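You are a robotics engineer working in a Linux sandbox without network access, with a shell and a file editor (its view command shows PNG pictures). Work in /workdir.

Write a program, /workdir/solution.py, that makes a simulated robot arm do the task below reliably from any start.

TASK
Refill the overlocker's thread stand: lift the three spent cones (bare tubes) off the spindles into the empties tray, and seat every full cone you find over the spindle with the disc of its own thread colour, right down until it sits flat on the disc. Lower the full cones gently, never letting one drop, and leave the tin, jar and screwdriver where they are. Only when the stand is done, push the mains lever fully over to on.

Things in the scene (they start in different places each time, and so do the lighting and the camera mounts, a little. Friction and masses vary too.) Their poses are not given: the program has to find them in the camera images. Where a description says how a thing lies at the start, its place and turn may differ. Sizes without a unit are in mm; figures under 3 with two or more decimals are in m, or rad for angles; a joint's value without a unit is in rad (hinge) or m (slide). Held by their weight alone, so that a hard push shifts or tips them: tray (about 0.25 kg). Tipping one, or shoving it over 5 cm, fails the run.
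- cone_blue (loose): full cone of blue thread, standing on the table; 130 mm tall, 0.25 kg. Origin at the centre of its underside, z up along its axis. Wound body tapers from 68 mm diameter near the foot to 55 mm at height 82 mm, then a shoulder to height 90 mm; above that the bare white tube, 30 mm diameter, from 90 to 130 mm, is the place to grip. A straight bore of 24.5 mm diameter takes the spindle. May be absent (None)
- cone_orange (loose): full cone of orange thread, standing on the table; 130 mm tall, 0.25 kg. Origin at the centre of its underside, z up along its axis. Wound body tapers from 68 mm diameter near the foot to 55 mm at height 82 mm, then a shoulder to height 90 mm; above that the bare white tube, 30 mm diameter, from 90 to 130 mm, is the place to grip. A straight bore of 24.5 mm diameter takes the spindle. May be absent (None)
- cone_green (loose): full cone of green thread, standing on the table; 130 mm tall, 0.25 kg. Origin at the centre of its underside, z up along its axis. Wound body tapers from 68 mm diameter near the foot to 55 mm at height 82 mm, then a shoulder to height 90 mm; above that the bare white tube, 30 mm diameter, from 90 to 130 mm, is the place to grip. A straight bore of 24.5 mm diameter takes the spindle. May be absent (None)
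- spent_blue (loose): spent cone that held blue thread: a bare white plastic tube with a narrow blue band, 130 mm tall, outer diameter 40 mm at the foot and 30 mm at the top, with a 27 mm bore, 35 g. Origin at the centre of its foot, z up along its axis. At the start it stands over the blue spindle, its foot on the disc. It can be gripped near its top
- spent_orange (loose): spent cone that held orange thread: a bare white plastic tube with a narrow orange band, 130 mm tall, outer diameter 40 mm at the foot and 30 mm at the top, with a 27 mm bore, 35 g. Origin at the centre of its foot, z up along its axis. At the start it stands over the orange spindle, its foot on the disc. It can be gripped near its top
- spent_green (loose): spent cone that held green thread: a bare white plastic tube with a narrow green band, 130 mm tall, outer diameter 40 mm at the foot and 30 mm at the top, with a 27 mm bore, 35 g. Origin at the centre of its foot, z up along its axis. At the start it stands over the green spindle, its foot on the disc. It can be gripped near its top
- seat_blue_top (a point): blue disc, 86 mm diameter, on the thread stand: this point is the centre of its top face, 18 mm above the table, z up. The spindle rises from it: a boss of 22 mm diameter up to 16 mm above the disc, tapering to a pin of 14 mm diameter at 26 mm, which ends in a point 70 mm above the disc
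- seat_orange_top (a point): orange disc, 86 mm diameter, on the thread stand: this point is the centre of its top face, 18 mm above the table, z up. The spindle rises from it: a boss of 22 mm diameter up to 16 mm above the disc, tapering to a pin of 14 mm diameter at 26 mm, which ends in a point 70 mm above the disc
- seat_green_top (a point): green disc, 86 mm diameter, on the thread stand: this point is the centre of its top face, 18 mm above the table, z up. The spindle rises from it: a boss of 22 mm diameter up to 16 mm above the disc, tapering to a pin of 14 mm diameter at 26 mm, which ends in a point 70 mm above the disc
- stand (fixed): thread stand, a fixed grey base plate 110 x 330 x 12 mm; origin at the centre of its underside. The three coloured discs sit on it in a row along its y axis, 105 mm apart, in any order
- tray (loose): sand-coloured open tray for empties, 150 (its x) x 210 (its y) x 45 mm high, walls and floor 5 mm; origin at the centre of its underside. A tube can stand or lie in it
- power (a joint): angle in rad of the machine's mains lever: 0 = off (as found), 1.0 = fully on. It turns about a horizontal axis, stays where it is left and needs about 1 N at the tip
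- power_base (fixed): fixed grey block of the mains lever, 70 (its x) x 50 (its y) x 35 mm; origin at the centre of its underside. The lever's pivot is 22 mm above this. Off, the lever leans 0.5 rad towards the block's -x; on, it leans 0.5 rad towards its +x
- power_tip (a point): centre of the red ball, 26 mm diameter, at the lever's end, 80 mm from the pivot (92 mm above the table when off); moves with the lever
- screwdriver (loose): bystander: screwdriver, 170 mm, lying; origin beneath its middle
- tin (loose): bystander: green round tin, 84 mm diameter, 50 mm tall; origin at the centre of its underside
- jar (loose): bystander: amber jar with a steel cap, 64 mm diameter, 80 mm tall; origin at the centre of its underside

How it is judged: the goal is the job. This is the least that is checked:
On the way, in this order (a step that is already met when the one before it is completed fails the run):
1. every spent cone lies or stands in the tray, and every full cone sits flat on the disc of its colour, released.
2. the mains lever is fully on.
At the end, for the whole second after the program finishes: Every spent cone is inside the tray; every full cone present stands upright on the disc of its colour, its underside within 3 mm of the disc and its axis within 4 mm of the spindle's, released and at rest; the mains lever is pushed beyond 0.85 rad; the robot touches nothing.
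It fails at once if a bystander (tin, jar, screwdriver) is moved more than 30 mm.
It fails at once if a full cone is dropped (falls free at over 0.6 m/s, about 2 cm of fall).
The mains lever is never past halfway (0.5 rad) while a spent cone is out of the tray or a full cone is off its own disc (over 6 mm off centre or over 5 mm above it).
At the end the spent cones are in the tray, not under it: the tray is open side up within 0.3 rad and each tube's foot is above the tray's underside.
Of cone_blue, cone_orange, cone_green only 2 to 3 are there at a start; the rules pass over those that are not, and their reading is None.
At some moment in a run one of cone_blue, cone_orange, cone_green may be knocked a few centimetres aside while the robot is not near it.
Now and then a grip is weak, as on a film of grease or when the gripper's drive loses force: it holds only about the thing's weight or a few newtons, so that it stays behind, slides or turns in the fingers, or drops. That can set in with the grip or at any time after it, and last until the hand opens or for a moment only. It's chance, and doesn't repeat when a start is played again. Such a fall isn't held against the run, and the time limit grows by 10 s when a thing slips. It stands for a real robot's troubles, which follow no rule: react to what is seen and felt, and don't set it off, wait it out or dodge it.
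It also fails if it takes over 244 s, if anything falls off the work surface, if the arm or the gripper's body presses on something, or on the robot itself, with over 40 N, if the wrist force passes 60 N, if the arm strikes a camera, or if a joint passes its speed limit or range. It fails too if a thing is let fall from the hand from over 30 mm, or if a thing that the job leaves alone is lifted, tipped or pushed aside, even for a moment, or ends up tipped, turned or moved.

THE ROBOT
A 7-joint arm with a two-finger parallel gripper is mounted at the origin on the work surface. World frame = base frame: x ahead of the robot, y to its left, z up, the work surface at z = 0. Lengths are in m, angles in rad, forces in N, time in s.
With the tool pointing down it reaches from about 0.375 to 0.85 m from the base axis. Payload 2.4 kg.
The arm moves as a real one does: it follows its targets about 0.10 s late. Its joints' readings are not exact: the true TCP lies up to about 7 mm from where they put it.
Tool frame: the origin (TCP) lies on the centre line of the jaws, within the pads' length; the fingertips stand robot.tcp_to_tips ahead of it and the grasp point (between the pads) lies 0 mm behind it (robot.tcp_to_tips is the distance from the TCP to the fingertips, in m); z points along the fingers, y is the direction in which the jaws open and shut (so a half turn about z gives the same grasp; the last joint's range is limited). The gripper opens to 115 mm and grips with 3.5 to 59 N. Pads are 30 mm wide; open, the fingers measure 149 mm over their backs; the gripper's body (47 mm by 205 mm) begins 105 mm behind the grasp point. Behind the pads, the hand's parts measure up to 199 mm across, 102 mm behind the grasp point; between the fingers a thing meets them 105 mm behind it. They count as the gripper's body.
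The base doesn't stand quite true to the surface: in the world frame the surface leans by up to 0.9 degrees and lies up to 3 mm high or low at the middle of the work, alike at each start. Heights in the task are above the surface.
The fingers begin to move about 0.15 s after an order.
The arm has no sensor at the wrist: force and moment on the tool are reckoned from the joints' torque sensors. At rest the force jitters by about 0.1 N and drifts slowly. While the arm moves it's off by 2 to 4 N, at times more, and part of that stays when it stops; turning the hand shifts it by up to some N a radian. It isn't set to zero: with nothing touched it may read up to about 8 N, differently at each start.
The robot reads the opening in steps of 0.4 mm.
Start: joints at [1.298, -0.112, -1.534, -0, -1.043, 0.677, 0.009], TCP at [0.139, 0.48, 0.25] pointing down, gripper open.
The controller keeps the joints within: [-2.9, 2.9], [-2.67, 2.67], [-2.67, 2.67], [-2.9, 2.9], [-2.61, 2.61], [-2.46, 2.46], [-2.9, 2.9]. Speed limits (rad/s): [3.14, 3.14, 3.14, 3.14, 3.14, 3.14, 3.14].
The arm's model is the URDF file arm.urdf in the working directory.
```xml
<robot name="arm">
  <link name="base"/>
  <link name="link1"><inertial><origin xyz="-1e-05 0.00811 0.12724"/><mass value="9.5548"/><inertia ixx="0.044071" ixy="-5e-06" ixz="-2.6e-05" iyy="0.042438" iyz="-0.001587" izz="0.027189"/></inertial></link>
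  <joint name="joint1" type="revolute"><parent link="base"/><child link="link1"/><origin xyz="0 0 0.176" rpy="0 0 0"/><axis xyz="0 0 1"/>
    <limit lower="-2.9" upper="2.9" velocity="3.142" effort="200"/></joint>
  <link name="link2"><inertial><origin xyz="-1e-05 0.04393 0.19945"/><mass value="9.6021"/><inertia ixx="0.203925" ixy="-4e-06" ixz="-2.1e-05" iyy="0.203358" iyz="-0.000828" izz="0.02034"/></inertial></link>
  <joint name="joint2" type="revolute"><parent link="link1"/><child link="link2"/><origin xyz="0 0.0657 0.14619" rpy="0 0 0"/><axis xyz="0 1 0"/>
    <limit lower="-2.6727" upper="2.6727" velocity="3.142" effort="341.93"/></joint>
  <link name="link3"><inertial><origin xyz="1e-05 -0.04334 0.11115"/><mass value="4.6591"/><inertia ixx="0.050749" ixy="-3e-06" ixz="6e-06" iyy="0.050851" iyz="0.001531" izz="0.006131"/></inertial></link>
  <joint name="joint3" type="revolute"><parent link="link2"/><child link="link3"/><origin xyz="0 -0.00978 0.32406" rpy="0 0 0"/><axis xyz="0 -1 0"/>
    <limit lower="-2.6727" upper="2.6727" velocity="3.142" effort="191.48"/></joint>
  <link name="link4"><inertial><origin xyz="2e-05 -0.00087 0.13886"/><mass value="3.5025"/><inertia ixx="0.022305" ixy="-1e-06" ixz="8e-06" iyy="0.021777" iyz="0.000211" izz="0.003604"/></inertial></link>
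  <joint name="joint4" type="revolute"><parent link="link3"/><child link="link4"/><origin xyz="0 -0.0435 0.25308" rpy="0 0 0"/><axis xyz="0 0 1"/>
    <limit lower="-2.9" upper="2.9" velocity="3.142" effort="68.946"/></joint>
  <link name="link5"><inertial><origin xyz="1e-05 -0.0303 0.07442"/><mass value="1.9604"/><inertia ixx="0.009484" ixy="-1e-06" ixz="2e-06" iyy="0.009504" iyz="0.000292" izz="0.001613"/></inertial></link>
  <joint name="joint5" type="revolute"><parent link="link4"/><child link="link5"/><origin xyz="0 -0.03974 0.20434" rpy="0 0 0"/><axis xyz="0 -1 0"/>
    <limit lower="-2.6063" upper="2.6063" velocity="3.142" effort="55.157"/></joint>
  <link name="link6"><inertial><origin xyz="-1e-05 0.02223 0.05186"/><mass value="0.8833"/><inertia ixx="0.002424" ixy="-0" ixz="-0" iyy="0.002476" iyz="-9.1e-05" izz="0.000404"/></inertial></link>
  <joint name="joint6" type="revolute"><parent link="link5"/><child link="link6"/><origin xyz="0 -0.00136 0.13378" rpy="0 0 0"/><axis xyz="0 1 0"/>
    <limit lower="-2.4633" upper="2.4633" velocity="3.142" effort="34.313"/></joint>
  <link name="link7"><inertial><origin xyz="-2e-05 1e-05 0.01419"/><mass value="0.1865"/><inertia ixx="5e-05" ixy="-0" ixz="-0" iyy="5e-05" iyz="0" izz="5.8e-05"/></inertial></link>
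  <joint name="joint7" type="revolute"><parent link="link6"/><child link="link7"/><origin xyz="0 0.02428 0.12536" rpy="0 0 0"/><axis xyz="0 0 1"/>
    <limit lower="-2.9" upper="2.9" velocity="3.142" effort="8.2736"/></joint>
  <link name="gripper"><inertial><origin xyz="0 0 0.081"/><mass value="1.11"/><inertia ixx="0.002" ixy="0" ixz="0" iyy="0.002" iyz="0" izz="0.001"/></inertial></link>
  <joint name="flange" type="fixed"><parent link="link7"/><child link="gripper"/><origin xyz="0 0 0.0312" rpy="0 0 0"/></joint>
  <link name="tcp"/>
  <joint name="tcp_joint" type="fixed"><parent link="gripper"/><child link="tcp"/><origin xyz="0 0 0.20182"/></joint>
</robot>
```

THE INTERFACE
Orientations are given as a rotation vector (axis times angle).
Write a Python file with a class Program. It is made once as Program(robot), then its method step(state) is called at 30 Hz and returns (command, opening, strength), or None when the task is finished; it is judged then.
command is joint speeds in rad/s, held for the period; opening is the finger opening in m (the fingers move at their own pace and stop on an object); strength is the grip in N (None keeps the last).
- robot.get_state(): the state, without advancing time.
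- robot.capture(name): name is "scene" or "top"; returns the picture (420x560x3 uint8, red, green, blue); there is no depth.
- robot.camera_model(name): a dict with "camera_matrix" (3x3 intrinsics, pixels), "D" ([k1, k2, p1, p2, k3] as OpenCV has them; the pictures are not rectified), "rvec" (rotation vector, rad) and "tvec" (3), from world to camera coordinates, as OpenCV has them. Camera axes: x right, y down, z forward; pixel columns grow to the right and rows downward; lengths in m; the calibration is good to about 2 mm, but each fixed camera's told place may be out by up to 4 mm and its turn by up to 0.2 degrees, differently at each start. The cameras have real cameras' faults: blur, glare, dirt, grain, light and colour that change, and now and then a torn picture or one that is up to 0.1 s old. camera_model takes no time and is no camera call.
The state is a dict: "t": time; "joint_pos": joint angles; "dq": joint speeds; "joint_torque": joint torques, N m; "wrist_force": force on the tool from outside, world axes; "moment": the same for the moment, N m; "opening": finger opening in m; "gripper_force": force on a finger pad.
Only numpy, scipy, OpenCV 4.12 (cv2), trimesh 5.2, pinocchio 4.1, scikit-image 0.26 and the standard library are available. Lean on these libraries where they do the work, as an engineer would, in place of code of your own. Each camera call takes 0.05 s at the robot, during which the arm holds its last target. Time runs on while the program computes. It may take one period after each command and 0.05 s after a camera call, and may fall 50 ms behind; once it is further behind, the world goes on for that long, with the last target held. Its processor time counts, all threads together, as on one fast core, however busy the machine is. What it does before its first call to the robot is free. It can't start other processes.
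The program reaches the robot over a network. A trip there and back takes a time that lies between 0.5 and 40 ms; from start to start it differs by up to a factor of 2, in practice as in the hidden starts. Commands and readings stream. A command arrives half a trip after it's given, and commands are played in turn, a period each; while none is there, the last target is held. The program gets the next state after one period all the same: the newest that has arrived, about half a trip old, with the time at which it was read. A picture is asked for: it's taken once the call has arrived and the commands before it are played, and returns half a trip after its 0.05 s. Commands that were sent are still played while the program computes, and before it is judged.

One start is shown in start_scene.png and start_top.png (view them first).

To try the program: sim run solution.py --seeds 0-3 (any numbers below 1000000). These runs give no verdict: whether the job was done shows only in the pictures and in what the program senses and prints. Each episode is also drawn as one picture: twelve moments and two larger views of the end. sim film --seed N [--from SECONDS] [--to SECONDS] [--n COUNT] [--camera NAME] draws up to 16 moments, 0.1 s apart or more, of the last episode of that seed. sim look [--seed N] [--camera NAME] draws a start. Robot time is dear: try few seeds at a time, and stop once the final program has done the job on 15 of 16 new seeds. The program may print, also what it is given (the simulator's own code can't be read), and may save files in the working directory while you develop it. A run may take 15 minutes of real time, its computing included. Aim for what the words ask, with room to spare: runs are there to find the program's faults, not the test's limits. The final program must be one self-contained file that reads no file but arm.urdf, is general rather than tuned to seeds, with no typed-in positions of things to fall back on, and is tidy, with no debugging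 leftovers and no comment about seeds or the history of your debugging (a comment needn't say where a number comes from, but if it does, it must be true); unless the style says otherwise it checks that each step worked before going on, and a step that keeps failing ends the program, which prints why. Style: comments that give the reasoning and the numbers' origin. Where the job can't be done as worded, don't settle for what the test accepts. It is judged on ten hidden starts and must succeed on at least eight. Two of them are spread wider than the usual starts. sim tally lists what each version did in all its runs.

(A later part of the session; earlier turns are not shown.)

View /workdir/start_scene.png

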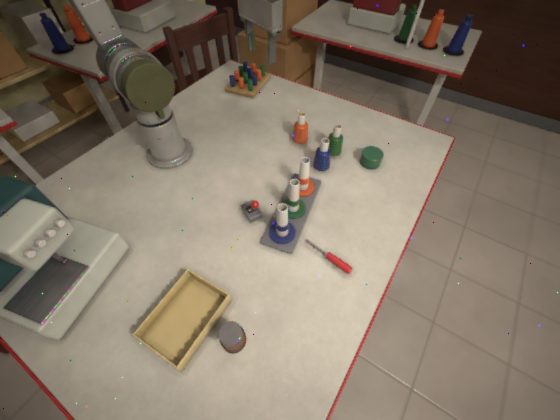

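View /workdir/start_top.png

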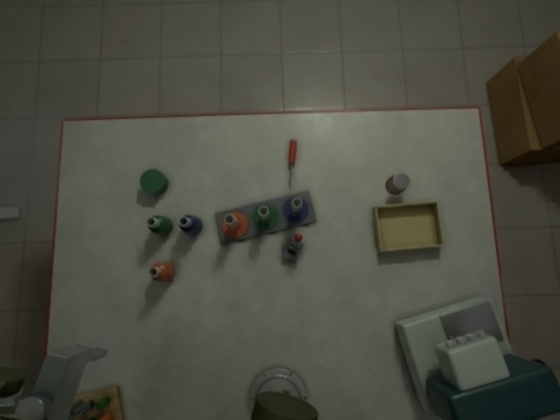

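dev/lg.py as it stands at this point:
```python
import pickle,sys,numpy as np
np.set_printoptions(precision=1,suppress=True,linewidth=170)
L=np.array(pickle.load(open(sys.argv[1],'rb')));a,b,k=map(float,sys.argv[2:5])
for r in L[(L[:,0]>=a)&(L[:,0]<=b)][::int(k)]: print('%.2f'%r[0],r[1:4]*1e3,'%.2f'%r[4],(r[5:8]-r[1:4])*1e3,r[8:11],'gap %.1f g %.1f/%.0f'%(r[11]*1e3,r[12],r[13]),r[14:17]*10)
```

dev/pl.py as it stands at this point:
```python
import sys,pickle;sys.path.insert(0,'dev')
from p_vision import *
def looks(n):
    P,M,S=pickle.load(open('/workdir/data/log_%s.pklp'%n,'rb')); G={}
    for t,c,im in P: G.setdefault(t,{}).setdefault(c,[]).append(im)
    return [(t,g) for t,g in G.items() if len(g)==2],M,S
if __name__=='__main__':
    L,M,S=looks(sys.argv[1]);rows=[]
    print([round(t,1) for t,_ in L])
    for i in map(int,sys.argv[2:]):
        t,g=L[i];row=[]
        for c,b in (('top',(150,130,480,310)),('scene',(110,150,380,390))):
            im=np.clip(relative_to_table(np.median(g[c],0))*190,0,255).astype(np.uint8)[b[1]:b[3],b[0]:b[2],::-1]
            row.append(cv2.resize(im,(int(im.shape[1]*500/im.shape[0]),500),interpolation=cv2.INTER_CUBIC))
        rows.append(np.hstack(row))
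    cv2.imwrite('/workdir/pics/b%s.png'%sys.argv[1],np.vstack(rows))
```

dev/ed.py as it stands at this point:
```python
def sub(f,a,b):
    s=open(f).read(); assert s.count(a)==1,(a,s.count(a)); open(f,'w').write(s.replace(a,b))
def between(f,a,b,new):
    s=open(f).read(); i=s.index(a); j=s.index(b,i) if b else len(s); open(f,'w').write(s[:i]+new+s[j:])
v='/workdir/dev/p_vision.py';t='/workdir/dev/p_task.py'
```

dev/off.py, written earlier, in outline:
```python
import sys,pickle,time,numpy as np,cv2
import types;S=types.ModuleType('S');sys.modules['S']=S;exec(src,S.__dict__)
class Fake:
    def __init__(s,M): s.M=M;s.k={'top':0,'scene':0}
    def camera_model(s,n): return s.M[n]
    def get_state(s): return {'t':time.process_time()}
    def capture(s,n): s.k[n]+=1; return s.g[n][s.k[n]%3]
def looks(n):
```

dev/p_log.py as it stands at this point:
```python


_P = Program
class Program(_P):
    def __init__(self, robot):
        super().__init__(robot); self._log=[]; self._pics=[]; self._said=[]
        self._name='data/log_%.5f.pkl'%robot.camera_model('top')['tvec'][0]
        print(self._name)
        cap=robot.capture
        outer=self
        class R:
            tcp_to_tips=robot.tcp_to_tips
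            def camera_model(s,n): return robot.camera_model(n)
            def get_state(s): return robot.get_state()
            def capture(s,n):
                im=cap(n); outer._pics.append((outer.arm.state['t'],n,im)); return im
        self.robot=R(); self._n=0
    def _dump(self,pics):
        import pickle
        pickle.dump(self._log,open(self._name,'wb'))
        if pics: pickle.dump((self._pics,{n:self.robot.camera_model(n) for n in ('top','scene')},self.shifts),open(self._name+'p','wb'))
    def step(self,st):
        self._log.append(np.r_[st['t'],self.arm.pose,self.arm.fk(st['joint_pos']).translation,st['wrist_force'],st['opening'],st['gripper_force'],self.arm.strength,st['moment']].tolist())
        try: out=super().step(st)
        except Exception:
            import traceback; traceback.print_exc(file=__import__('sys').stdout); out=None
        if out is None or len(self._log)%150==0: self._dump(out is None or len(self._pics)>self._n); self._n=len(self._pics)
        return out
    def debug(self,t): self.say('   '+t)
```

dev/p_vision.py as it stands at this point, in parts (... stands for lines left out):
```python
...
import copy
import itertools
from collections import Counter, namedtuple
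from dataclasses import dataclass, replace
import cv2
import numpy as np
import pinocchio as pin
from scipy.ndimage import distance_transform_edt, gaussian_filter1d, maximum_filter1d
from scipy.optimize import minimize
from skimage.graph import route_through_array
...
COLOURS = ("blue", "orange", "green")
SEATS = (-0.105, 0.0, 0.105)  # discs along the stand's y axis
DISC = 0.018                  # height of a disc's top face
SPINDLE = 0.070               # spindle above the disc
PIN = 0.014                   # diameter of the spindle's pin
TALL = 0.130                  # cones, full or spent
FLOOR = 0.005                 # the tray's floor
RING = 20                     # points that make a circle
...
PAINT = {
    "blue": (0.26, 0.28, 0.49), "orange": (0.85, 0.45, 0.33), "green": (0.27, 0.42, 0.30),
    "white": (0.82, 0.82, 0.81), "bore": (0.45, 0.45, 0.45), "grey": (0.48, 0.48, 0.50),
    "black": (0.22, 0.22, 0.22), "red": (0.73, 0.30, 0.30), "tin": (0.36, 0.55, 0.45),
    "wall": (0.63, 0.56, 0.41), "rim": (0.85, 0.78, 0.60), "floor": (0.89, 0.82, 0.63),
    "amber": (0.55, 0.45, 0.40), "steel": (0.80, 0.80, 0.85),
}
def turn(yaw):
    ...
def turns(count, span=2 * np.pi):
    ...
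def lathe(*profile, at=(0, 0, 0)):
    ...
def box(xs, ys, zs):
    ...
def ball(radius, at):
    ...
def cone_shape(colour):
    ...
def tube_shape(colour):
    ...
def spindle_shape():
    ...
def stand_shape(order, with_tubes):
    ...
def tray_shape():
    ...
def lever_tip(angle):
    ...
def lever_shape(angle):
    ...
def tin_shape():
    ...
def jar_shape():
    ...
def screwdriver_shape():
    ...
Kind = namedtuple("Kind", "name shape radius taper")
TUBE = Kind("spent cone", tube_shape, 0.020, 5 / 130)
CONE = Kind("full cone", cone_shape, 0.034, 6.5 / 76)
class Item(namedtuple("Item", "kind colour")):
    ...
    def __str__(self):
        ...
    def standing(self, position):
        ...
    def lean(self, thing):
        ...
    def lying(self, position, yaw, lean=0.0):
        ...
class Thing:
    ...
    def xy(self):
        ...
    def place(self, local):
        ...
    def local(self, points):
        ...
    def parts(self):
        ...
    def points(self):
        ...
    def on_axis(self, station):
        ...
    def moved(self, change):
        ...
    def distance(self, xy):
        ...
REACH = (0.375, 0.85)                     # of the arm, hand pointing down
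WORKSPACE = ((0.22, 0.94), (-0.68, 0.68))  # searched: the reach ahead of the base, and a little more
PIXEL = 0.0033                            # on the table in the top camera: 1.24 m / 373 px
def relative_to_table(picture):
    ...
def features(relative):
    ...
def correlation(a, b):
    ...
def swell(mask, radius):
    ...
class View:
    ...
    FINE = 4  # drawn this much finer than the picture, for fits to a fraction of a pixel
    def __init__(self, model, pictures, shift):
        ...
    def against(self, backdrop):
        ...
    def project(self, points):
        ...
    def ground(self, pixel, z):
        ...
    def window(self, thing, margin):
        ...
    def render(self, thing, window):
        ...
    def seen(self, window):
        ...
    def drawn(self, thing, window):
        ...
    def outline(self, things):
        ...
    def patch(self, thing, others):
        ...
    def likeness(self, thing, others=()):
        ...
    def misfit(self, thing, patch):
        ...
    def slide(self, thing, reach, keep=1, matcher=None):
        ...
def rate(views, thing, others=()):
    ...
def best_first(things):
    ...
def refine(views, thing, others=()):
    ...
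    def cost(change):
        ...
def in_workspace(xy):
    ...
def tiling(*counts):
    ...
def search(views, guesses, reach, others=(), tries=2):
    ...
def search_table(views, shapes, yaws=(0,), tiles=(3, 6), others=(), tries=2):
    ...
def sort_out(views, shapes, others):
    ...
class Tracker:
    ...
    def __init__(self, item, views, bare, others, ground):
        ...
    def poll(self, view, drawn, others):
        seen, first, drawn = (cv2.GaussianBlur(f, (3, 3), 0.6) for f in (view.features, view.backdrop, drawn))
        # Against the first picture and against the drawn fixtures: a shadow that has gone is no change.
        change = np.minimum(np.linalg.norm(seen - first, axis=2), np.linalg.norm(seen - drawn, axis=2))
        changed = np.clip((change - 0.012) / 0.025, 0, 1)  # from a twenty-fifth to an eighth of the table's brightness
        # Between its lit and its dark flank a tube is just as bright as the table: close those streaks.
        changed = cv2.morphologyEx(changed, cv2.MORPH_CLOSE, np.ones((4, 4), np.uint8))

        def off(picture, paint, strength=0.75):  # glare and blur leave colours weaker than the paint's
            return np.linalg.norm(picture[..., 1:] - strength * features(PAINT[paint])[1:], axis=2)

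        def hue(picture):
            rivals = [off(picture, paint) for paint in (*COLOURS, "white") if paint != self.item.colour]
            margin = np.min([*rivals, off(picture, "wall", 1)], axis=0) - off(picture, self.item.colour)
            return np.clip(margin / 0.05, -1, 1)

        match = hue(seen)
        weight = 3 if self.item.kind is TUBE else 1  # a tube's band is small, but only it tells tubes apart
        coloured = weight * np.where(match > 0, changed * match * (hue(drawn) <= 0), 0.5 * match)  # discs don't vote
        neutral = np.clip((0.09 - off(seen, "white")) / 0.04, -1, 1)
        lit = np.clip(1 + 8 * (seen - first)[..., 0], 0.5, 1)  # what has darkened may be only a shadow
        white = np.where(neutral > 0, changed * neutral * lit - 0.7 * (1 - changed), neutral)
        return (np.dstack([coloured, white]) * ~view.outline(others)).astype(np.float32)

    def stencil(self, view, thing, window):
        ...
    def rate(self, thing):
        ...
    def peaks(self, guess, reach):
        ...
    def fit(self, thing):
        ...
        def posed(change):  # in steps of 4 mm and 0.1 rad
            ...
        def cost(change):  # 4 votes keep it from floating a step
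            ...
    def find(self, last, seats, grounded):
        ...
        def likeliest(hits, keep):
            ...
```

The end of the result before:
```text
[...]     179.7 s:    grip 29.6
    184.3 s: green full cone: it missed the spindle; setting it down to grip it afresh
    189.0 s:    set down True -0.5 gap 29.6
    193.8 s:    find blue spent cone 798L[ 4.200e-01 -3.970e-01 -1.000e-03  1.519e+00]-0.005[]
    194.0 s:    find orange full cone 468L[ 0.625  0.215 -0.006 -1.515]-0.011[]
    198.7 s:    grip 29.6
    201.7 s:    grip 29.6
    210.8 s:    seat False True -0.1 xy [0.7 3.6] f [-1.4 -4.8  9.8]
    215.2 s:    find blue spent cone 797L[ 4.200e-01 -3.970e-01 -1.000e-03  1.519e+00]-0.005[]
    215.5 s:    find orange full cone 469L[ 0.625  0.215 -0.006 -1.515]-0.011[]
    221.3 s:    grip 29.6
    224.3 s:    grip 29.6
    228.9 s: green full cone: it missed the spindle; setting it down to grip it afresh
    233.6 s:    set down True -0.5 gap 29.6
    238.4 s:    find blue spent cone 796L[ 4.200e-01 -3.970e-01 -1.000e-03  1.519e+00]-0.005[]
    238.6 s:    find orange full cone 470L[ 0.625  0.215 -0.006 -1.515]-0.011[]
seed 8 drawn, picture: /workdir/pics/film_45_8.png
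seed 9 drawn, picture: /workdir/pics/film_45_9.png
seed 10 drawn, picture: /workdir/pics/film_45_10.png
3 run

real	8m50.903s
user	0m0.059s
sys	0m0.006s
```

```bash
cd /workdir; python3 dev/lg.py data/log_-0.06485.pkl 14.4 15.2 2;python3 dev/lg.py data/log_-0.06485.pkl 36 36.9 2; python3 dev/lg.py data/log_-0.06221.pkl 116.5 118.5 3; python3 dev/lg.py data/log_-0.06221.pkl 85.2 90 5; python3 dev/lg.py data/log_-0.06221.pkl 135 137.6 4;  python3 dev/lg.py data/log_-0.02174.pkl 33.6 34.8 3; python3 dev/pl.py -0.06485 2 4; python3 dev/pl.py -0.02174 1; python3 -c "
import cv2,numpy as np
cv2.imwrite('pics/b.png',np.vstack([cv2.imread('pics/b-0.06485.png'),cv2.imread('pics/b-0.02174.png')]))"
```

View /workdir/pics/b.png

View /workdir/pics/film_45_10.png

```text
14.42 [ 659.4 -119.4  122.6] -4.63 [-0.1 -0.2 -0.1] [3.  6.1 1.3] gap 31.2 g 12.0/12 [-0.7  2.  -0.2]
14.48 [ 659.4 -119.4  122.6] -4.63 [-0.2 -0.2 -0.1] [2.7 6.4 1.3] gap 31.2 g 12.0/12 [-1.   2.9 -0.3]
14.55 [ 659.4 -119.4  122.6] -4.63 [-0.2 -0.2 -0.1] [2.7 6.4 1.2] gap 31.2 g 12.0/12 [-1.   2.5 -0.2]
14.68 [ 659.4 -119.4  122.6] -4.63 [-0.2 -0.2 -0.2] [2.8 6.4 1.4] gap 31.2 g 12.0/12 [-0.9  2.5 -0.3]
14.74 [ 659.4 -119.4  123.8] -4.63 [-0.2 -0.2 -1.4] [2.8 6.2 1.3] gap 31.2 g 12.0/12 [-1.   2.6 -0.2]
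14.81 [ 659.4 -119.4  128.1] -4.63 [-0.2 -0.1 -5.7] [2.8 6.4 1.2] gap 31.2 g 12.0/12 [-1.   2.5 -0.1]
14.88 [ 659.4 -119.4  136.5] -4.63 [ -0.2  -0.2 -13.9] [ 2.9  6.3 -0.5] gap 31.2 g 12.0/12 [-0.9  1.9 -0.3]
14.94 [ 659.4 -119.4  148. ] -4.63 [ -1.2   0.2 -22.8] [ 3.8  6.5 -2.2] gap 31.2 g 12.0/12 [-0.7  0.2 -0.2]
15.01 [ 659.4 -119.4  160.6] -4.63 [ -2.3   0.3 -25.8] [ 0.9  6.  -1.6] gap 30.4 g 12.0/12 [-0.7  1.3 -1.4]
15.07 [ 659.4 -119.4  173.2] -4.63 [ -0.2  -0.1 -23.3] [2.7 4.5 0.2] gap 29.2 g 11.9/12 [-0.9  0.8  0.1]
15.14 [ 659.4 -119.4  185.9] -4.63 [  1.9  -0.5 -19.7] [3.  5.7 2.8] gap 14.0 g 0.0/12 [-2.2  0.8 -0.6]
36.02 [645.9 -16.3 127.2] -4.63 [ 5.3  4.2 -1.9] [2.5 6.2 1.5] gap 32.0 g 11.4/12 [-1.7  1.1 -0.7]
36.08 [645.9 -16.3 127.2] -4.63 [ 4.5  4.2 -2.2] [1.2 6.2 2. ] gap 32.0 g 2.0/12 [-2.2  4.  -0.8]
36.15 [645.9 -16.3 127.2] -4.63 [ 5.4  4.2 -2.1] [3.  7.1 0.8] gap 32.8 g 0.9/12 [-1.2  1.  -1.2]
36.22 [645.9 -16.3 127.2] -4.63 [ 5.4  4.2 -1.9] [2.6 7.  1.2] gap 32.4 g 0.9/12 [-1.3  1.3 -1.3]
36.34 [645.9 -16.3 127.2] -4.63 [ 5.3  4.2 -2.2] [2.6 6.7 1.1] gap 32.4 g 0.9/12 [-1.6  1.3 -1. ]
36.41 [645.9 -16.3 128.4] -4.63 [ 5.2  4.2 -3.3] [2.2 6.3 0.9] gap 32.4 g 0.9/12 [-1.3  1.8 -0.7]
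36.48 [645.9 -16.3 132.8] -4.63 [ 5.4  4.2 -7.7] [2.6 6.3 0.8] gap 32.4 g 0.9/12 [-1.2  1.2 -0.8]
36.54 [645.9 -16.3 141.4] -4.63 [  5.1   4.2 -16.1] [ 1.9  6.3 -0.2] gap 32.4 g 0.9/12 [-1.1  1.4 -1. ]
36.61 [645.9 -16.3 153.1] -4.63 [  4.1   4.3 -24.7] [ 2.3  5.9 -1.7] gap 31.6 g 0.9/12 [-1.   1.  -0.9]
36.67 [645.9 -16.3 165.9] -4.63 [  2.9   4.2 -27.5] [ 1.9  4.7 -1.8] gap 30.4 g 0.9/12 [-0.5  1.6 -0.1]
36.74 [645.9 -16.3 178.8] -4.63 [  5.4   4.2 -24.9] [2.7 6.  0.1] gap 28.5 g 0.0/12 [-0.8  0.4 -0.6]
36.81 [645.9 -16.3 191.7] -4.63 [  7.5   4.2 -21.5] [2.7 5.8 1.5] gap 12.5 g 0.0/12 [-1.1  0.3 -0.8]
36.88 [645.9 -16.3 192. ] -4.63 [ 7.7  4.1 -7.6] [1.5 5.7 1.7] gap 3.1 g 0.0/12 [-0.9  1.3 -0.9]
116.50 [352.1 311.8 103.3] -2.94 [-7.2  7.2  0.2] [-0.1  3.8  2.7] gap 53.8 g 0.0/22 [ 1.  -1.5  2. ]
116.60 [352.1 311.8 103.3] -3.09 [-7.2  7.2  0.2] [1.7 3.6 1.3] gap 53.8 g 0.0/22 [-1.5  0.8 -0.1]
116.70 [352.1 311.8 103.3] -3.18 [-7.2  7.2  0.2] [2.5 3.  0.9] gap 53.8 g 0.0/22 [-1.7  1.5 -0.7]
116.80 [352.1 311.8 103.3] -3.20 [-7.1  7.2  0.2] [2.3 1.8 1.4] gap 53.8 g 0.0/22 [ 0.1  0.5 -1.2]
116.90 [352.1 311.8 103.3] -3.20 [-7.2  7.2  0.1] [0.7 3.1 1.5] gap 53.8 g 0.0/22 [-1.2 -1.2  2.8]
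117.00 [352.1 311.8 103.3] -3.20 [-7.1  7.2  0.2] [0.7 3.3 1.5] gap 53.8 g 0.0/22 [-1.5 -1.2  3.1]
117.10 [352.1 311.8 103.3] -3.20 [-7.1  7.2  0.2] [0.8 3.3 1.5] gap 50.7 g 0.0/22 [-1.7 -1.1  2.9]
117.20 [352.1 311.8 103.3] -3.20 [-7.2  7.2  0.2] [1.1 3.2 2.3] gap 44.9 g 0.5/22 [-3.  -1.   2.7]
117.30 [352.1 311.8 103.3] -3.20 [-7.3  6.9  0.1] [1.5 2.7 2.9] gap 39.0 g 0.6/22 [-3.7 -0.4  2.2]
117.40 [352.1 311.8 103.3] -3.20 [-7.3  6.8  0.1] [1.2 2.2 2.6] gap 32.8 g 0.5/22 [-3.3 -1.   2.3]
117.50 [352.1 311.8 103.3] -3.20 [-7.3  7.1  0.1] [1.1 3.2 1.9] gap 29.6 g 22.0/22 [-2.3 -1.5  2.7]
117.60 [352.1 311.8 103.3] -3.20 [-7.3  7.1  0.1] [1.1 3.2 1.7] gap 29.6 g 22.0/22 [-2.4 -1.3  2.6]
117.70 [352.1 311.8 103.3] -3.20 [-7.3  7.   0.1] [0.8 3.4 1.7] gap 30.0 g 6.8/22 [-2.1 -1.4  3. ]
117.80 [352.1 311.8 103.3] -3.20 [-7.3  7.1  0.1] [0.8 3.2 1.7] gap 30.0 g 6.3/22 [-1.9 -1.4  2.9]
117.96 [352.1 311.8 104.5] -3.20 [-7.3  7.  -1.1] [0.9 3.2 1.7] gap 30.0 g 6.3/22 [-1.7 -1.2  2.9]
118.06 [352.1 311.8 111.7] -3.20 [-7.3  7.1 -8.3] [1.  3.4 1.7] gap 30.0 g 6.3/22 [-1.7 -1.6  3. ]
118.16 [352.1 311.8 125.9] -3.20 [ -9.5   5.3 -19.9] [ 0.6  4.5 -1.9] gap 29.6 g 6.3/22 [-1.4  0.1  3.9]
118.26 [352.1 311.8 138.3] -3.20 [ -9.    5.3 -18.2] [ 1.2  3.1 -0.2] gap 29.6 g 6.3/22 [-3.9  0.4  2.8]
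118.36 [352.1 311.8 143. ] -3.20 [-6.5  7.9 -6.2] [1.2 3.1 2.6] gap 18.7 g 0.0/22 [-0.5 -0.7  1.9]
118.46 [352.1 311.8 144.5] -3.20 [-5.6  8.5 -0.1] [2.2 4.  2.7] gap 2.7 g 0.0/22 [-2.  -0.5  2.5]
85.21 [575.2 -69.2  58.4] -4.05 [-0.7  8.   0.7] [2.1 2.7 0.1] gap 46.0 g 0.0/10 [-3.3  0.6  5.4]
85.38 [575.2 -69.2  58.4] -4.05 [-0.2  8.   0.6] [2.1 3.  1.5] gap 46.0 g 0.0/10 [-3.7 -0.9  5.8]
85.54 [575.2 -69.2  58.4] -4.05 [-0.2  8.   0.5] [2.4 3.2 1. ] gap 46.0 g 0.0/10 [-3.9  0.2  6.2]
85.71 [575.2 -69.2  58.4] -4.05 [-0.5  8.   0.4] [1.9 3.4 0.7] gap 46.0 g 0.0/4 [-4.   0.6  6.5]
85.88 [575.2 -69.2  58.4] -4.05 [-0.5  8.1  0.3] [1.9 3.5 0.2] gap 42.5 g 0.0/4 [-4.2  1.   6.5]
86.04 [575.2 -69.2  58.4] -4.05 [-0.4  8.1  0.4] [2.1 3.3 0.4] gap 33.1 g 0.0/4 [-3.9  1.1  6.5]
86.21 [575.2 -69.2  58.4] -4.05 [-2.5  6.4  0.3] [-2.6 -2.5  4.3] gap 23.0 g 4.1/4 [-18.1  13.2   6. ]
86.38 [575.2 -69.2  58.4] -4.05 [-2.7  6.2  0.3] [-2.9 -2.   5.2] gap 22.6 g 4.0/4 [-17.5  14.2   6.7]
86.54 [575.2 -69.2  58.4] -4.05 [-2.7  6.2  0.3] [-2.7 -1.6  5. ] gap 22.6 g 4.0/4 [-18.4  14.2   7.6]
86.71 [575.2 -69.2  58.4] -4.05 [-2.8  6.2  0.3] [-2.8 -1.7  5.1] gap 22.6 g 4.0/4 [-18.2  14.3   7.4]
86.88 [575.2 -69.2  58.4] -4.05 [-2.5  6.3  0.3] [-1.9 -0.4  5.1] gap 23.0 g 3.6/4 [-16.2  12.8   7.4]
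87.04 [575.2 -69.2  58.4] -4.05 [-0.5  7.3  0.6] [2.1 2.4 1.9] gap 37.0 g 0.0/4 [-4.  -0.4  5.7]
87.21 [575.2 -69.2  58.4] -4.05 [-0.2  7.4  0.5] [3.7 2.3 2.2] gap 45.6 g 0.0/4 [-3.8 -1.2  5.4]
87.38 [575.2 -69.2  58.4] -4.04 [-0.5  7.5  0.5] [3.  2.6 2. ] gap 46.0 g 0.0/4 [-3.8 -0.5  5.4]
87.54 [575.  -69.3  58.4] -3.94 [-0.3  7.6  0.4] [3.6 2.3 2.4] gap 46.0 g 0.0/4 [-3.4 -1.3  4.9]
87.71 [574.7 -69.5  58.4] -3.67 [-0.   8.   0.4] [1.9 2.4 0.6] gap 46.0 g 0.0/4 [-2.8  0.6  4. ]
87.88 [574.3 -69.8  58.4] -3.38 [0.5 8.3 0.5] [2.1 3.9 1.2] gap 46.0 g 0.0/4 [-3.5 -0.3  5.1]
88.04 [573.9 -70.1  58.4] -3.09 [1.  8.5 0.5] [2.4 3.6 0.9] gap 46.0 g 0.0/4 [-2.9  1.2  2.5]
88.21 [573.6 -70.4  58.4] -2.80 [ 0.7  8.9 -0.2] [0.6 4.6 1.9] gap 46.0 g 0.0/4 [-1.7 -1.   3.2]
88.38 [573.2 -70.7  58.4] -2.55 [ 0.7  9.2 -0.7] [1.8 2.3 0.8] gap 46.0 g 0.0/4 [-0.6  1.4 -1.8]
88.54 [573.1 -70.7  58.4] -2.48 [ 0.6  9.3 -0.6] [0.4 2.3 1.5] gap 46.0 g 0.0/4 [ 0.7  0.2 -0.3]
88.71 [573.1 -70.7  58.4] -2.48 [ 0.4  9.1 -0.6] [0.3 1.9 1.3] gap 46.0 g 0.0/4 [ 1.2  0.7 -0.9]
88.88 [573.1 -70.7  58.4] -2.48 [0.6 8.4 0.3] [0.7 2.  1. ] gap 46.0 g 0.0/4 [ 0.   0.9 -1.4]
89.04 [573.1 -70.7  58.4] -2.48 [0.4 8.1 0.7] [0.4 2.1 0.9] gap 46.0 g 0.0/4 [-0.1  0.8 -0.8]
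89.21 [573.1 -70.7  58.4] -2.48 [0.  8.  0.8] [0.9 2.7 1.1] gap 39.0 g 0.0/4 [-0.3  1.  -1.4]
89.38 [573.1 -70.7  58.4] -2.48 [-0.1  8.   0.8] [0.7 2.8 1. ] gap 28.9 g 0.0/4 [-0.6  0.8 -1.4]
89.54 [573.1 -70.7  58.4] -2.48 [0.4 7.2 0.8] [ 0.9 -1.8 -1.4] gap 19.1 g 2.6/4 [-8.7 -4.5 -0.3]
89.71 [573.1 -70.7  58.4] -2.48 [2.  5.3 0.9] [ 2.5 -5.4 -2.6] gap 14.0 g 3.9/4 [-16.5  -7.3   1.1]
89.88 [573.1 -70.7  58.4] -2.48 [2.  5.3 0.8] [ 3.  -4.4 -2.6] gap 14.0 g 4.0/4 [-15.7  -7.8   0.9]
135.01 [ 452.2 -167.2  245.7] -3.17 [-3.3 12.8  0.2] [ 0.4  3.3 -1.9] gap 29.6 g 22.0/22 [-0.7  0.2  2.3]
135.14 [ 471.8 -171.6  245.7] -3.17 [-15.8  14.4   1.9] [-0.4  3.5 -1.2] gap 29.6 g 22.0/22 [-0.6  1.3  2.4]
135.28 [ 497.5 -172.   245.7] -3.17 [-21.5   8.8   1.2] [ 0.5  1.9 -0.7] gap 29.6 g 22.0/22 [-2.4 -0.6  2.5]
135.41 [ 523.4 -172.   245.7] -3.17 [-22.    8.3   0. ] [ 1.6  1.  -2.2] gap 29.6 g 22.0/22 [-0.2  0.6 -0.6]
135.54 [ 546.2 -172.1  245.7] -3.17 [-19.1   8.8  -0.4] [ 1.3  3.9 -1.6] gap 29.6 g 22.0/22 [-1.9 -0.7  3.2]
135.68 [ 555.2 -172.3  245.7] -3.17 [-5.9  9.1 -1.6] [ 2.1  2.  -2.1] gap 29.6 g 22.0/22 [-0.7 -2.8  1.8]
135.81 [ 555.6 -172.3  245.3] -3.17 [ 0.8 10.  -1.7] [ 2.6  2.2 -2.9] gap 29.6 g 22.0/22 [-1.4  0.8 -0.2]
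135.94 [ 555.6 -172.3  237.9] -3.17 [ 2.  10.8  7.3] [ 2.4  3.3 -2.2] gap 29.6 g 22.0/22 [-3.3  0.8  1.7]
136.07 [ 555.6 -172.3  225.9] -3.17 [ 3.7 11.  14.8] [ 2.1  2.4 -0.6] gap 29.6 g 22.0/22 [-1.8  1.2  0.4]
136.21 [ 555.6 -172.3  223.4] -3.17 [ 1.2 12.2  3.7] [ 1.3  3.7 -3.3] gap 29.6 g 22.0/22 [-1.2  1.6  1.6]
136.34 [ 555.6 -172.3  223.4] -3.17 [ 2.6 12.   1.9] [ 2.1  2.9 -1.3] gap 29.6 g 22.0/22 [-0.9 -1.   1.3]
136.47 [ 555.6 -172.3  223.4] -3.17 [ 2.8 12.   1.8] [ 1.9  2.8 -2.3] gap 29.6 g 22.0/22 [-1.4  1.7  0.3]
136.61 [ 555.6 -172.3  219. ] -3.17 [ 3.3 11.9  5.6] [ 2.2  2.5 -1.8] gap 29.6 g 22.0/22 [-1.9  1.4  0.2]
136.74 [ 555.6 -172.3  214.6] -3.17 [ 2.7 12.3  4.9] [ 2.5  2.1 -2.7] gap 29.6 g 22.0/22 [-1.7  2.  -0.7]
136.88 [ 555.6 -172.3  210.2] -3.17 [ 2.4 12.5  4.3] [ 1.4  3.4 -1.8] gap 29.6 g 22.0/22 [-1.5 -0.2  2.1]
137.01 [ 555.6 -172.3  205.8] -3.17 [ 2.7 12.4  4.6] [ 1.6  2.7 -1.2] gap 29.6 g 22.0/22 [-0.4 -0.7  1.2]
137.14 [ 555.6 -172.3  201.4] -3.17 [ 2.6 12.4  4.5] [ 2.2  2.6 -1. ] gap 29.6 g 22.0/22 [-0.2 -0.3  0.5]
137.28 [ 555.6 -172.3  197. ] -3.17 [ 2.7 12.4  4.5] [ 1.2  4.  -2.2] gap 29.6 g 22.0/22 [-2.9  0.3  3.2]
137.41 [ 555.6 -172.3  192.6] -3.17 [ 2.8 12.4  4.7] [0.7 4.1 8.4] gap 29.6 g 22.0/22 [0.  0.5 1.6]
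137.60 [ 555.6 -172.3  198.4] -3.17 [ 3.8 12.3 -1.5] [0.5 4.6 8.9] gap 29.6 g 22.0/22 [1.2 1.2 2.5]
33.60 [ 571.1 -160.5  164.1] -4.67 [ 5.   6.9 29.3] [-3.7  0.   1.8] gap 62.0 g 0.0/12 [-0.3 -2.3 -3.5]
33.70 [ 571.1 -160.5  151.2] -4.67 [ 3.2  7.  20.8] [-3.5  0.1 -1.4] gap 62.0 g 0.0/12 [ 0.1 -1.7 -3. ]
33.80 [ 571.1 -160.5  148. ] -4.67 [-1.8  7.9  3.4] [-5.1 -1.  -3.3] gap 62.0 g 0.0/12 [ 0.4 -0.9 -2.6]
33.90 [ 571.1 -160.5  148. ] -4.67 [-0.7  7.3 -1.4] [-4.8 -0.9 -2.5] gap 62.0 g 0.0/12 [ 0.7 -2.  -3. ]
34.00 [ 571.1 -160.5  148. ] -4.67 [1.9 6.5 0.1] [-5.3 -0.5 -0.7] gap 62.0 g 0.0/12 [ 0.4 -3.  -4.1]
34.10 [ 571.1 -160.5  145.8] -4.67 [0.7 6.8 1.1] [-5.7 -1.  -1.9] gap 62.0 g 0.0/12 [ 0.7 -1.4 -3. ]
34.20 [ 571.1 -160.5  142.5] -4.67 [2.5 6.3 5.4] [-5.2 -0.7 -1.6] gap 62.0 g 0.0/12 [ 1.2 -2.8 -3.4]
34.30 [ 571.1 -160.5  139.2] -4.67 [2.5 6.2 6. ] [-4.  -0.7 -2. ] gap 62.0 g 0.0/12 [ 1.2 -2.  -2.5]
34.40 [ 571.1 -160.5  135.9] -4.67 [1.7 6.5 5.1] [-4.5 -0.5 -1.1] gap 62.0 g 0.0/12 [ 0.3 -1.6 -2.9]
34.50 [ 571.1 -160.5  132.6] -4.67 [1.5 6.5 4.6] [-4.2  0.6 -2.1] gap 62.0 g 0.0/12 [ 0.6 -2.1 -3.6]
34.60 [ 571.1 -160.5  134.9] -4.67 [ 1.5  6.3 -0.1] [-4.5  0.4  7.7] gap 62.0 g 5.0/12 [ 3.2  3.2 -2.8]
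34.70 [ 571.1 -160.5  136.4] -4.67 [ 1.6  6.2 -1.7] [-5.4  1.3 11.4] gap 62.0 g 6.8/12 [ 3.7  6.2 -3.2]
34.80 [ 571.1 -160.5  146.3] -4.67 [  1.7   6.1 -11.5] [-5.  1. 10.] gap 62.0 g 6.1/12 [ 3.5  5.4 -2.9]
[0.0, 17.9, 29.3, 39.5, 79.3, 81.0, 82.9]
[0.0, 29.2, 37.5, 46.0, 66.6, 74.9]
```

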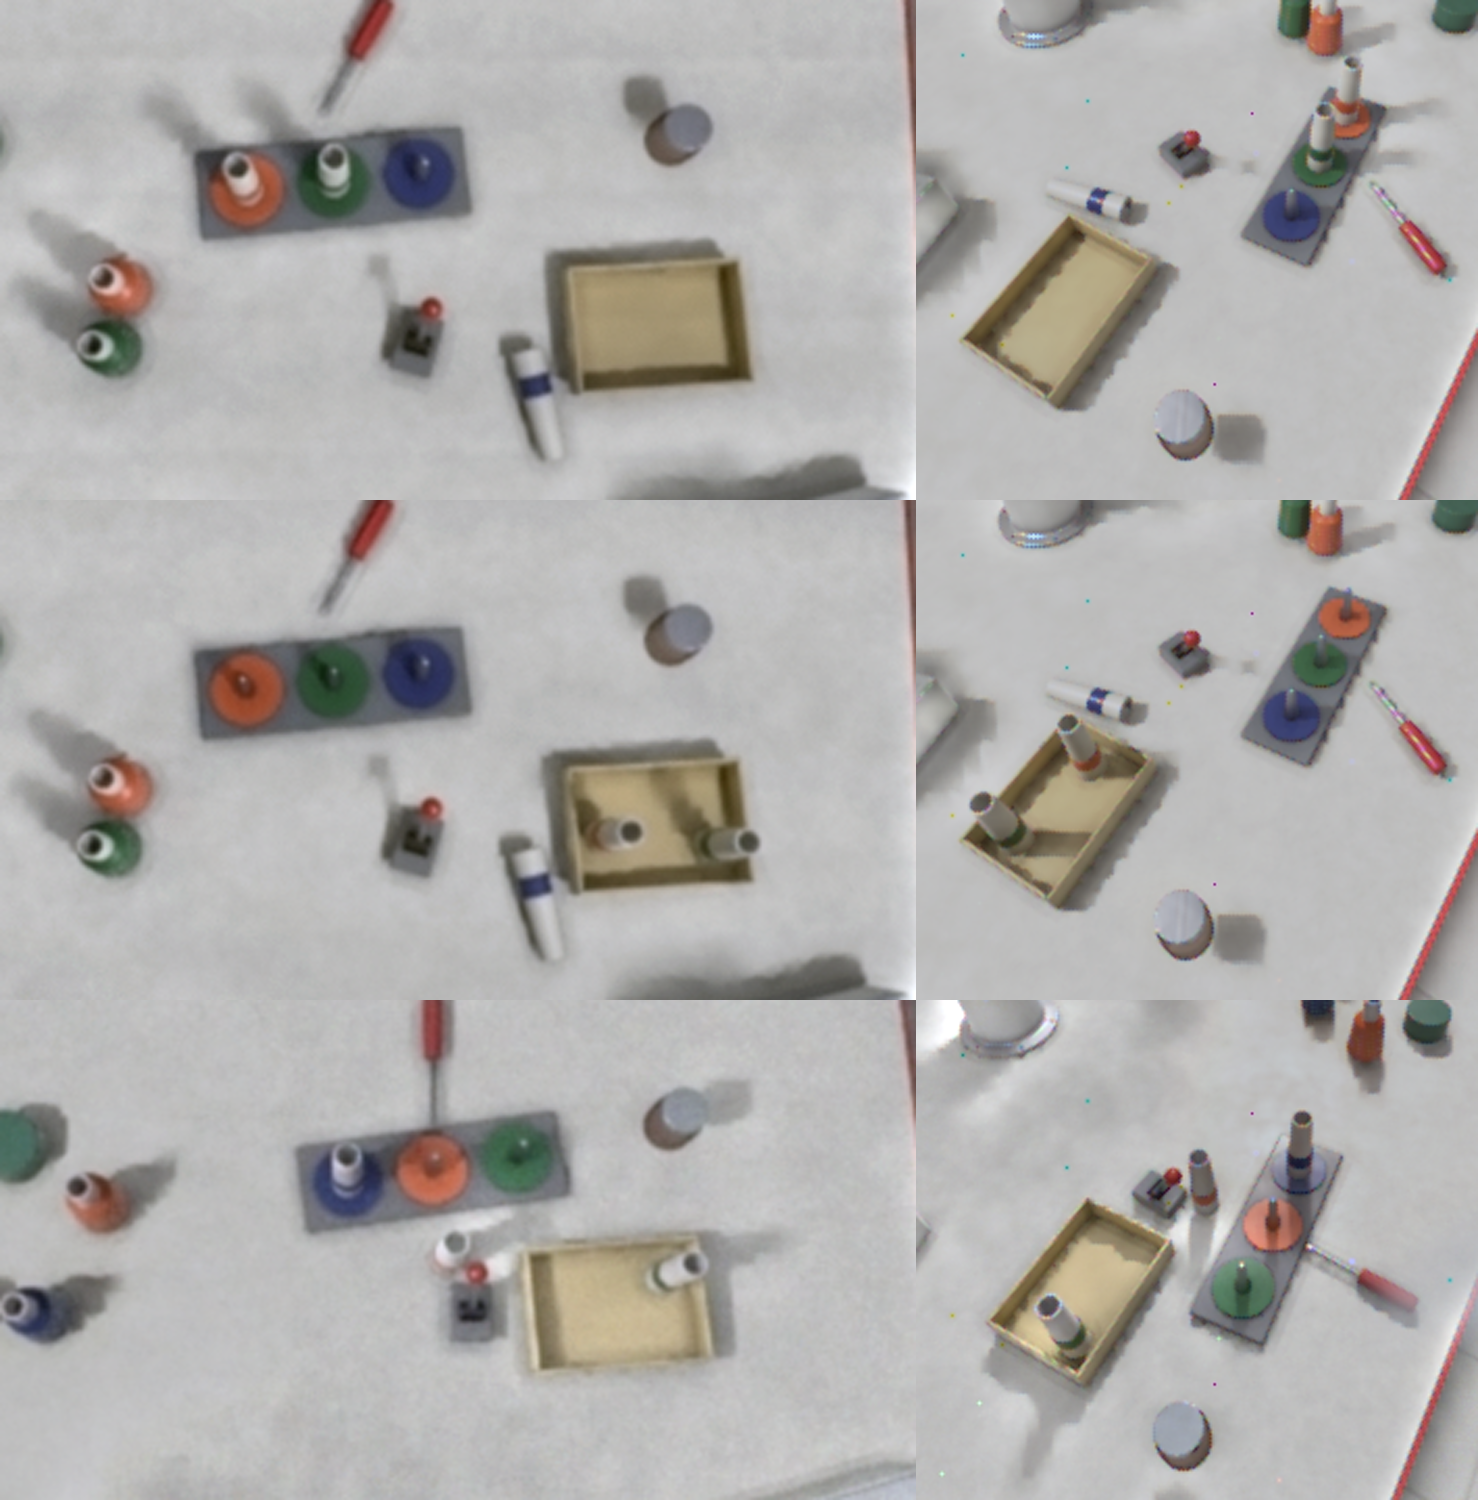

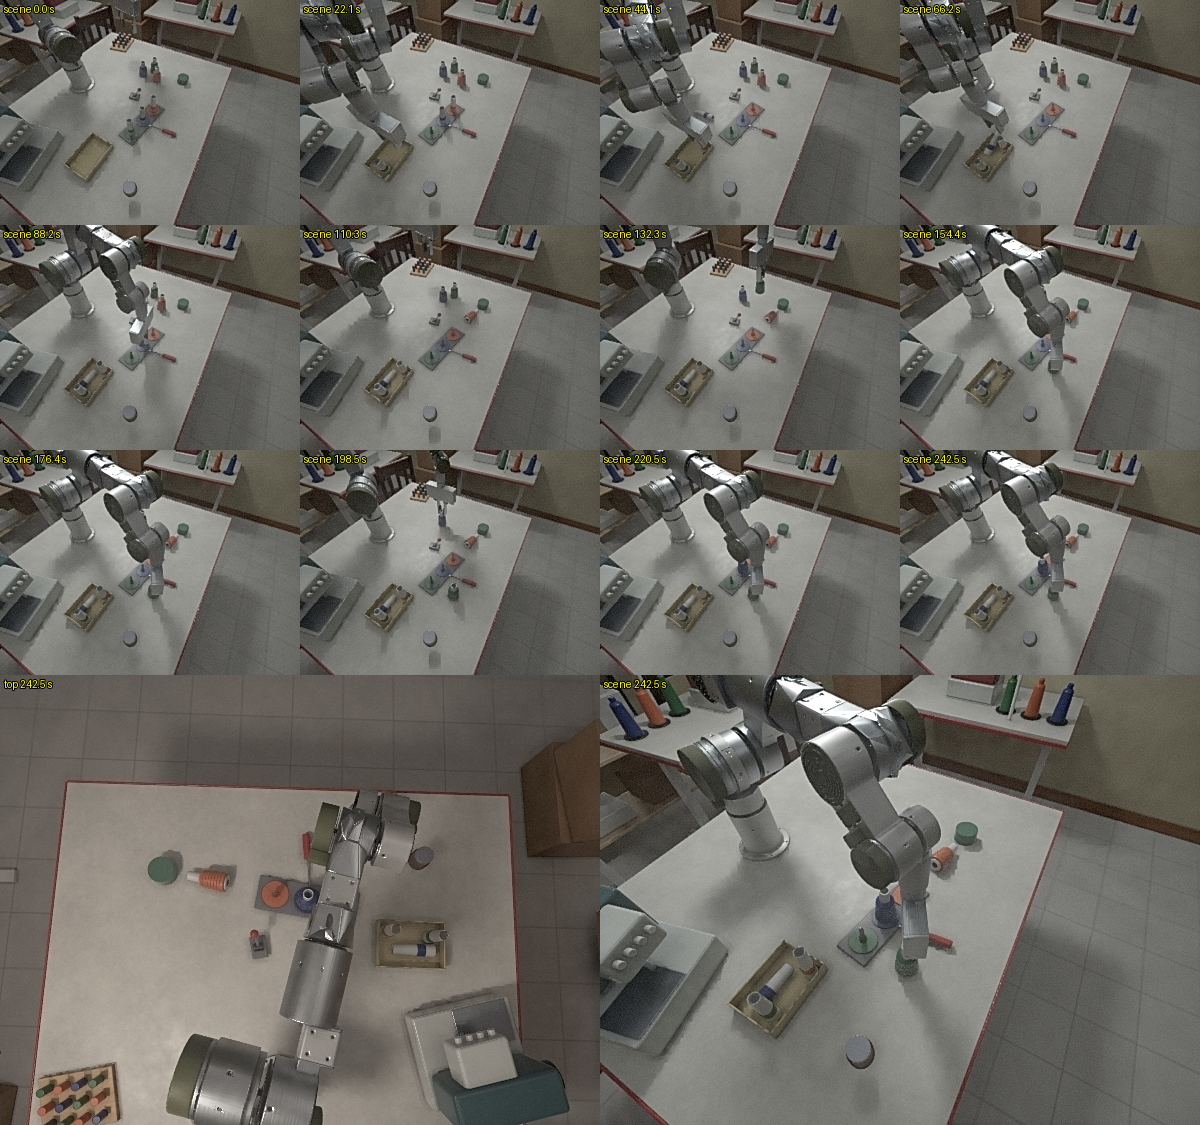

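```bash
cd /workdir/dev; python3 - <<'E'
from ed import *
sub('p_sab2.py',"                    g.close()","                    yield c; g.close()")
sub('p_log.py',"self._pics,{n","self._pics[:72],{n")
sub(v,'''        # Between its lit and its dark flank a tube is just as bright as the table: close those streaks.
        changed = cv2.morphologyEx(changed, cv2.MORPH_CLOSE, np.ones((4, 4), np.uint8))
''','''        # Much of a tube can be just as bright as the table, but never far from a flank that isn't.
        near = swell(cv2.blur(changed, (3, 3)), 4)
''')
sub(v,"changed * neutral * lit - 0.7 * (1 - changed), neutral)","neutral * (0.6 * changed * lit + 0.4 * near) - (1 - near), neutral)")
sub(v,"np.clip(1 + 8 * (seen - first)[..., 0], 0.5, 1)","np.clip(1 + 10 * (seen - first)[..., 0], 0.2, 1)")
E
cat > t5.py <<'E'
from off import *
rows=[]
for n,i,c,k in (('-0.03534',4,'orange',S.TUBE),('-0.03534',4,'green',S.TUBE),('-0.03534',4,'blue',S.TUBE),('-0.05236',4,'orange',S.TUBE),('-0.05236',4,'green',S.TUBE),('-0.06485',2,'blue',S.TUBE),('-0.02174',1,'orange',S.TUBE),('-0.06221',1,'blue',S.TUBE)):
    try: L,M=looks(n)
    except Exception as e: print(n,e); continue
    r=Fake(M);r.g=L[0];p=S.Program(r);p.say=lambda t:0;p.survey();r.g=L[i];p.debug=print
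    it=S.Item(k,c);p.lost={x for x in p.items if x.kind is S.TUBE}
    if n=='-0.02174': p.items[it]=it.standing((.6,-.17,0))
    V=[v.against(b) for v,b in zip(p.look(),p.backdrops)]
    p.track(it,V); b=p.items[it]
    if b.has_yaw:
        T=S.Tracker(it,V,[p.draw_fixtures(v) for v in V],[],p.relief(*p.lost,it))
        f=T.fit(it.lying(np.r_[2*b.on_axis(.037)[:2]-b.xy,b.pose[2]],b.pose[3]+np.pi));print('    flipped',f.score)
    p.items={it:b};rows.append(draw(p,L[i],300))
rows+=[rows[0]*0]*(len(rows)%2)
cv2.imwrite('/workdir/pics/b.png',np.vstack([np.hstack(rows[i:i+2]) for i in range(0,len(rows),2)]))
E
OMP_NUM_THREADS=1 python3 t5.py
```

View /workdir/pics/b.png

```text
Error:   File arm.urdf does not exist
         at line 58 in /project/urdfdom/urdf_parser/src/model.cpp
Traceback (most recent call last):
  File "/workdir/dev/t5.py", line 6, in <module>
    r=Fake(M);r.g=L[0];p=S.Program(r);p.say=lambda t:0;p.survey();r.g=L[i];p.debug=print
                         ~~~~~~~~~^^^
  File "<string>", line 795, in __init__
  File "<string>", line 651, in __init__
ValueError: The file arm.urdf does not contain a valid URDF model.
```

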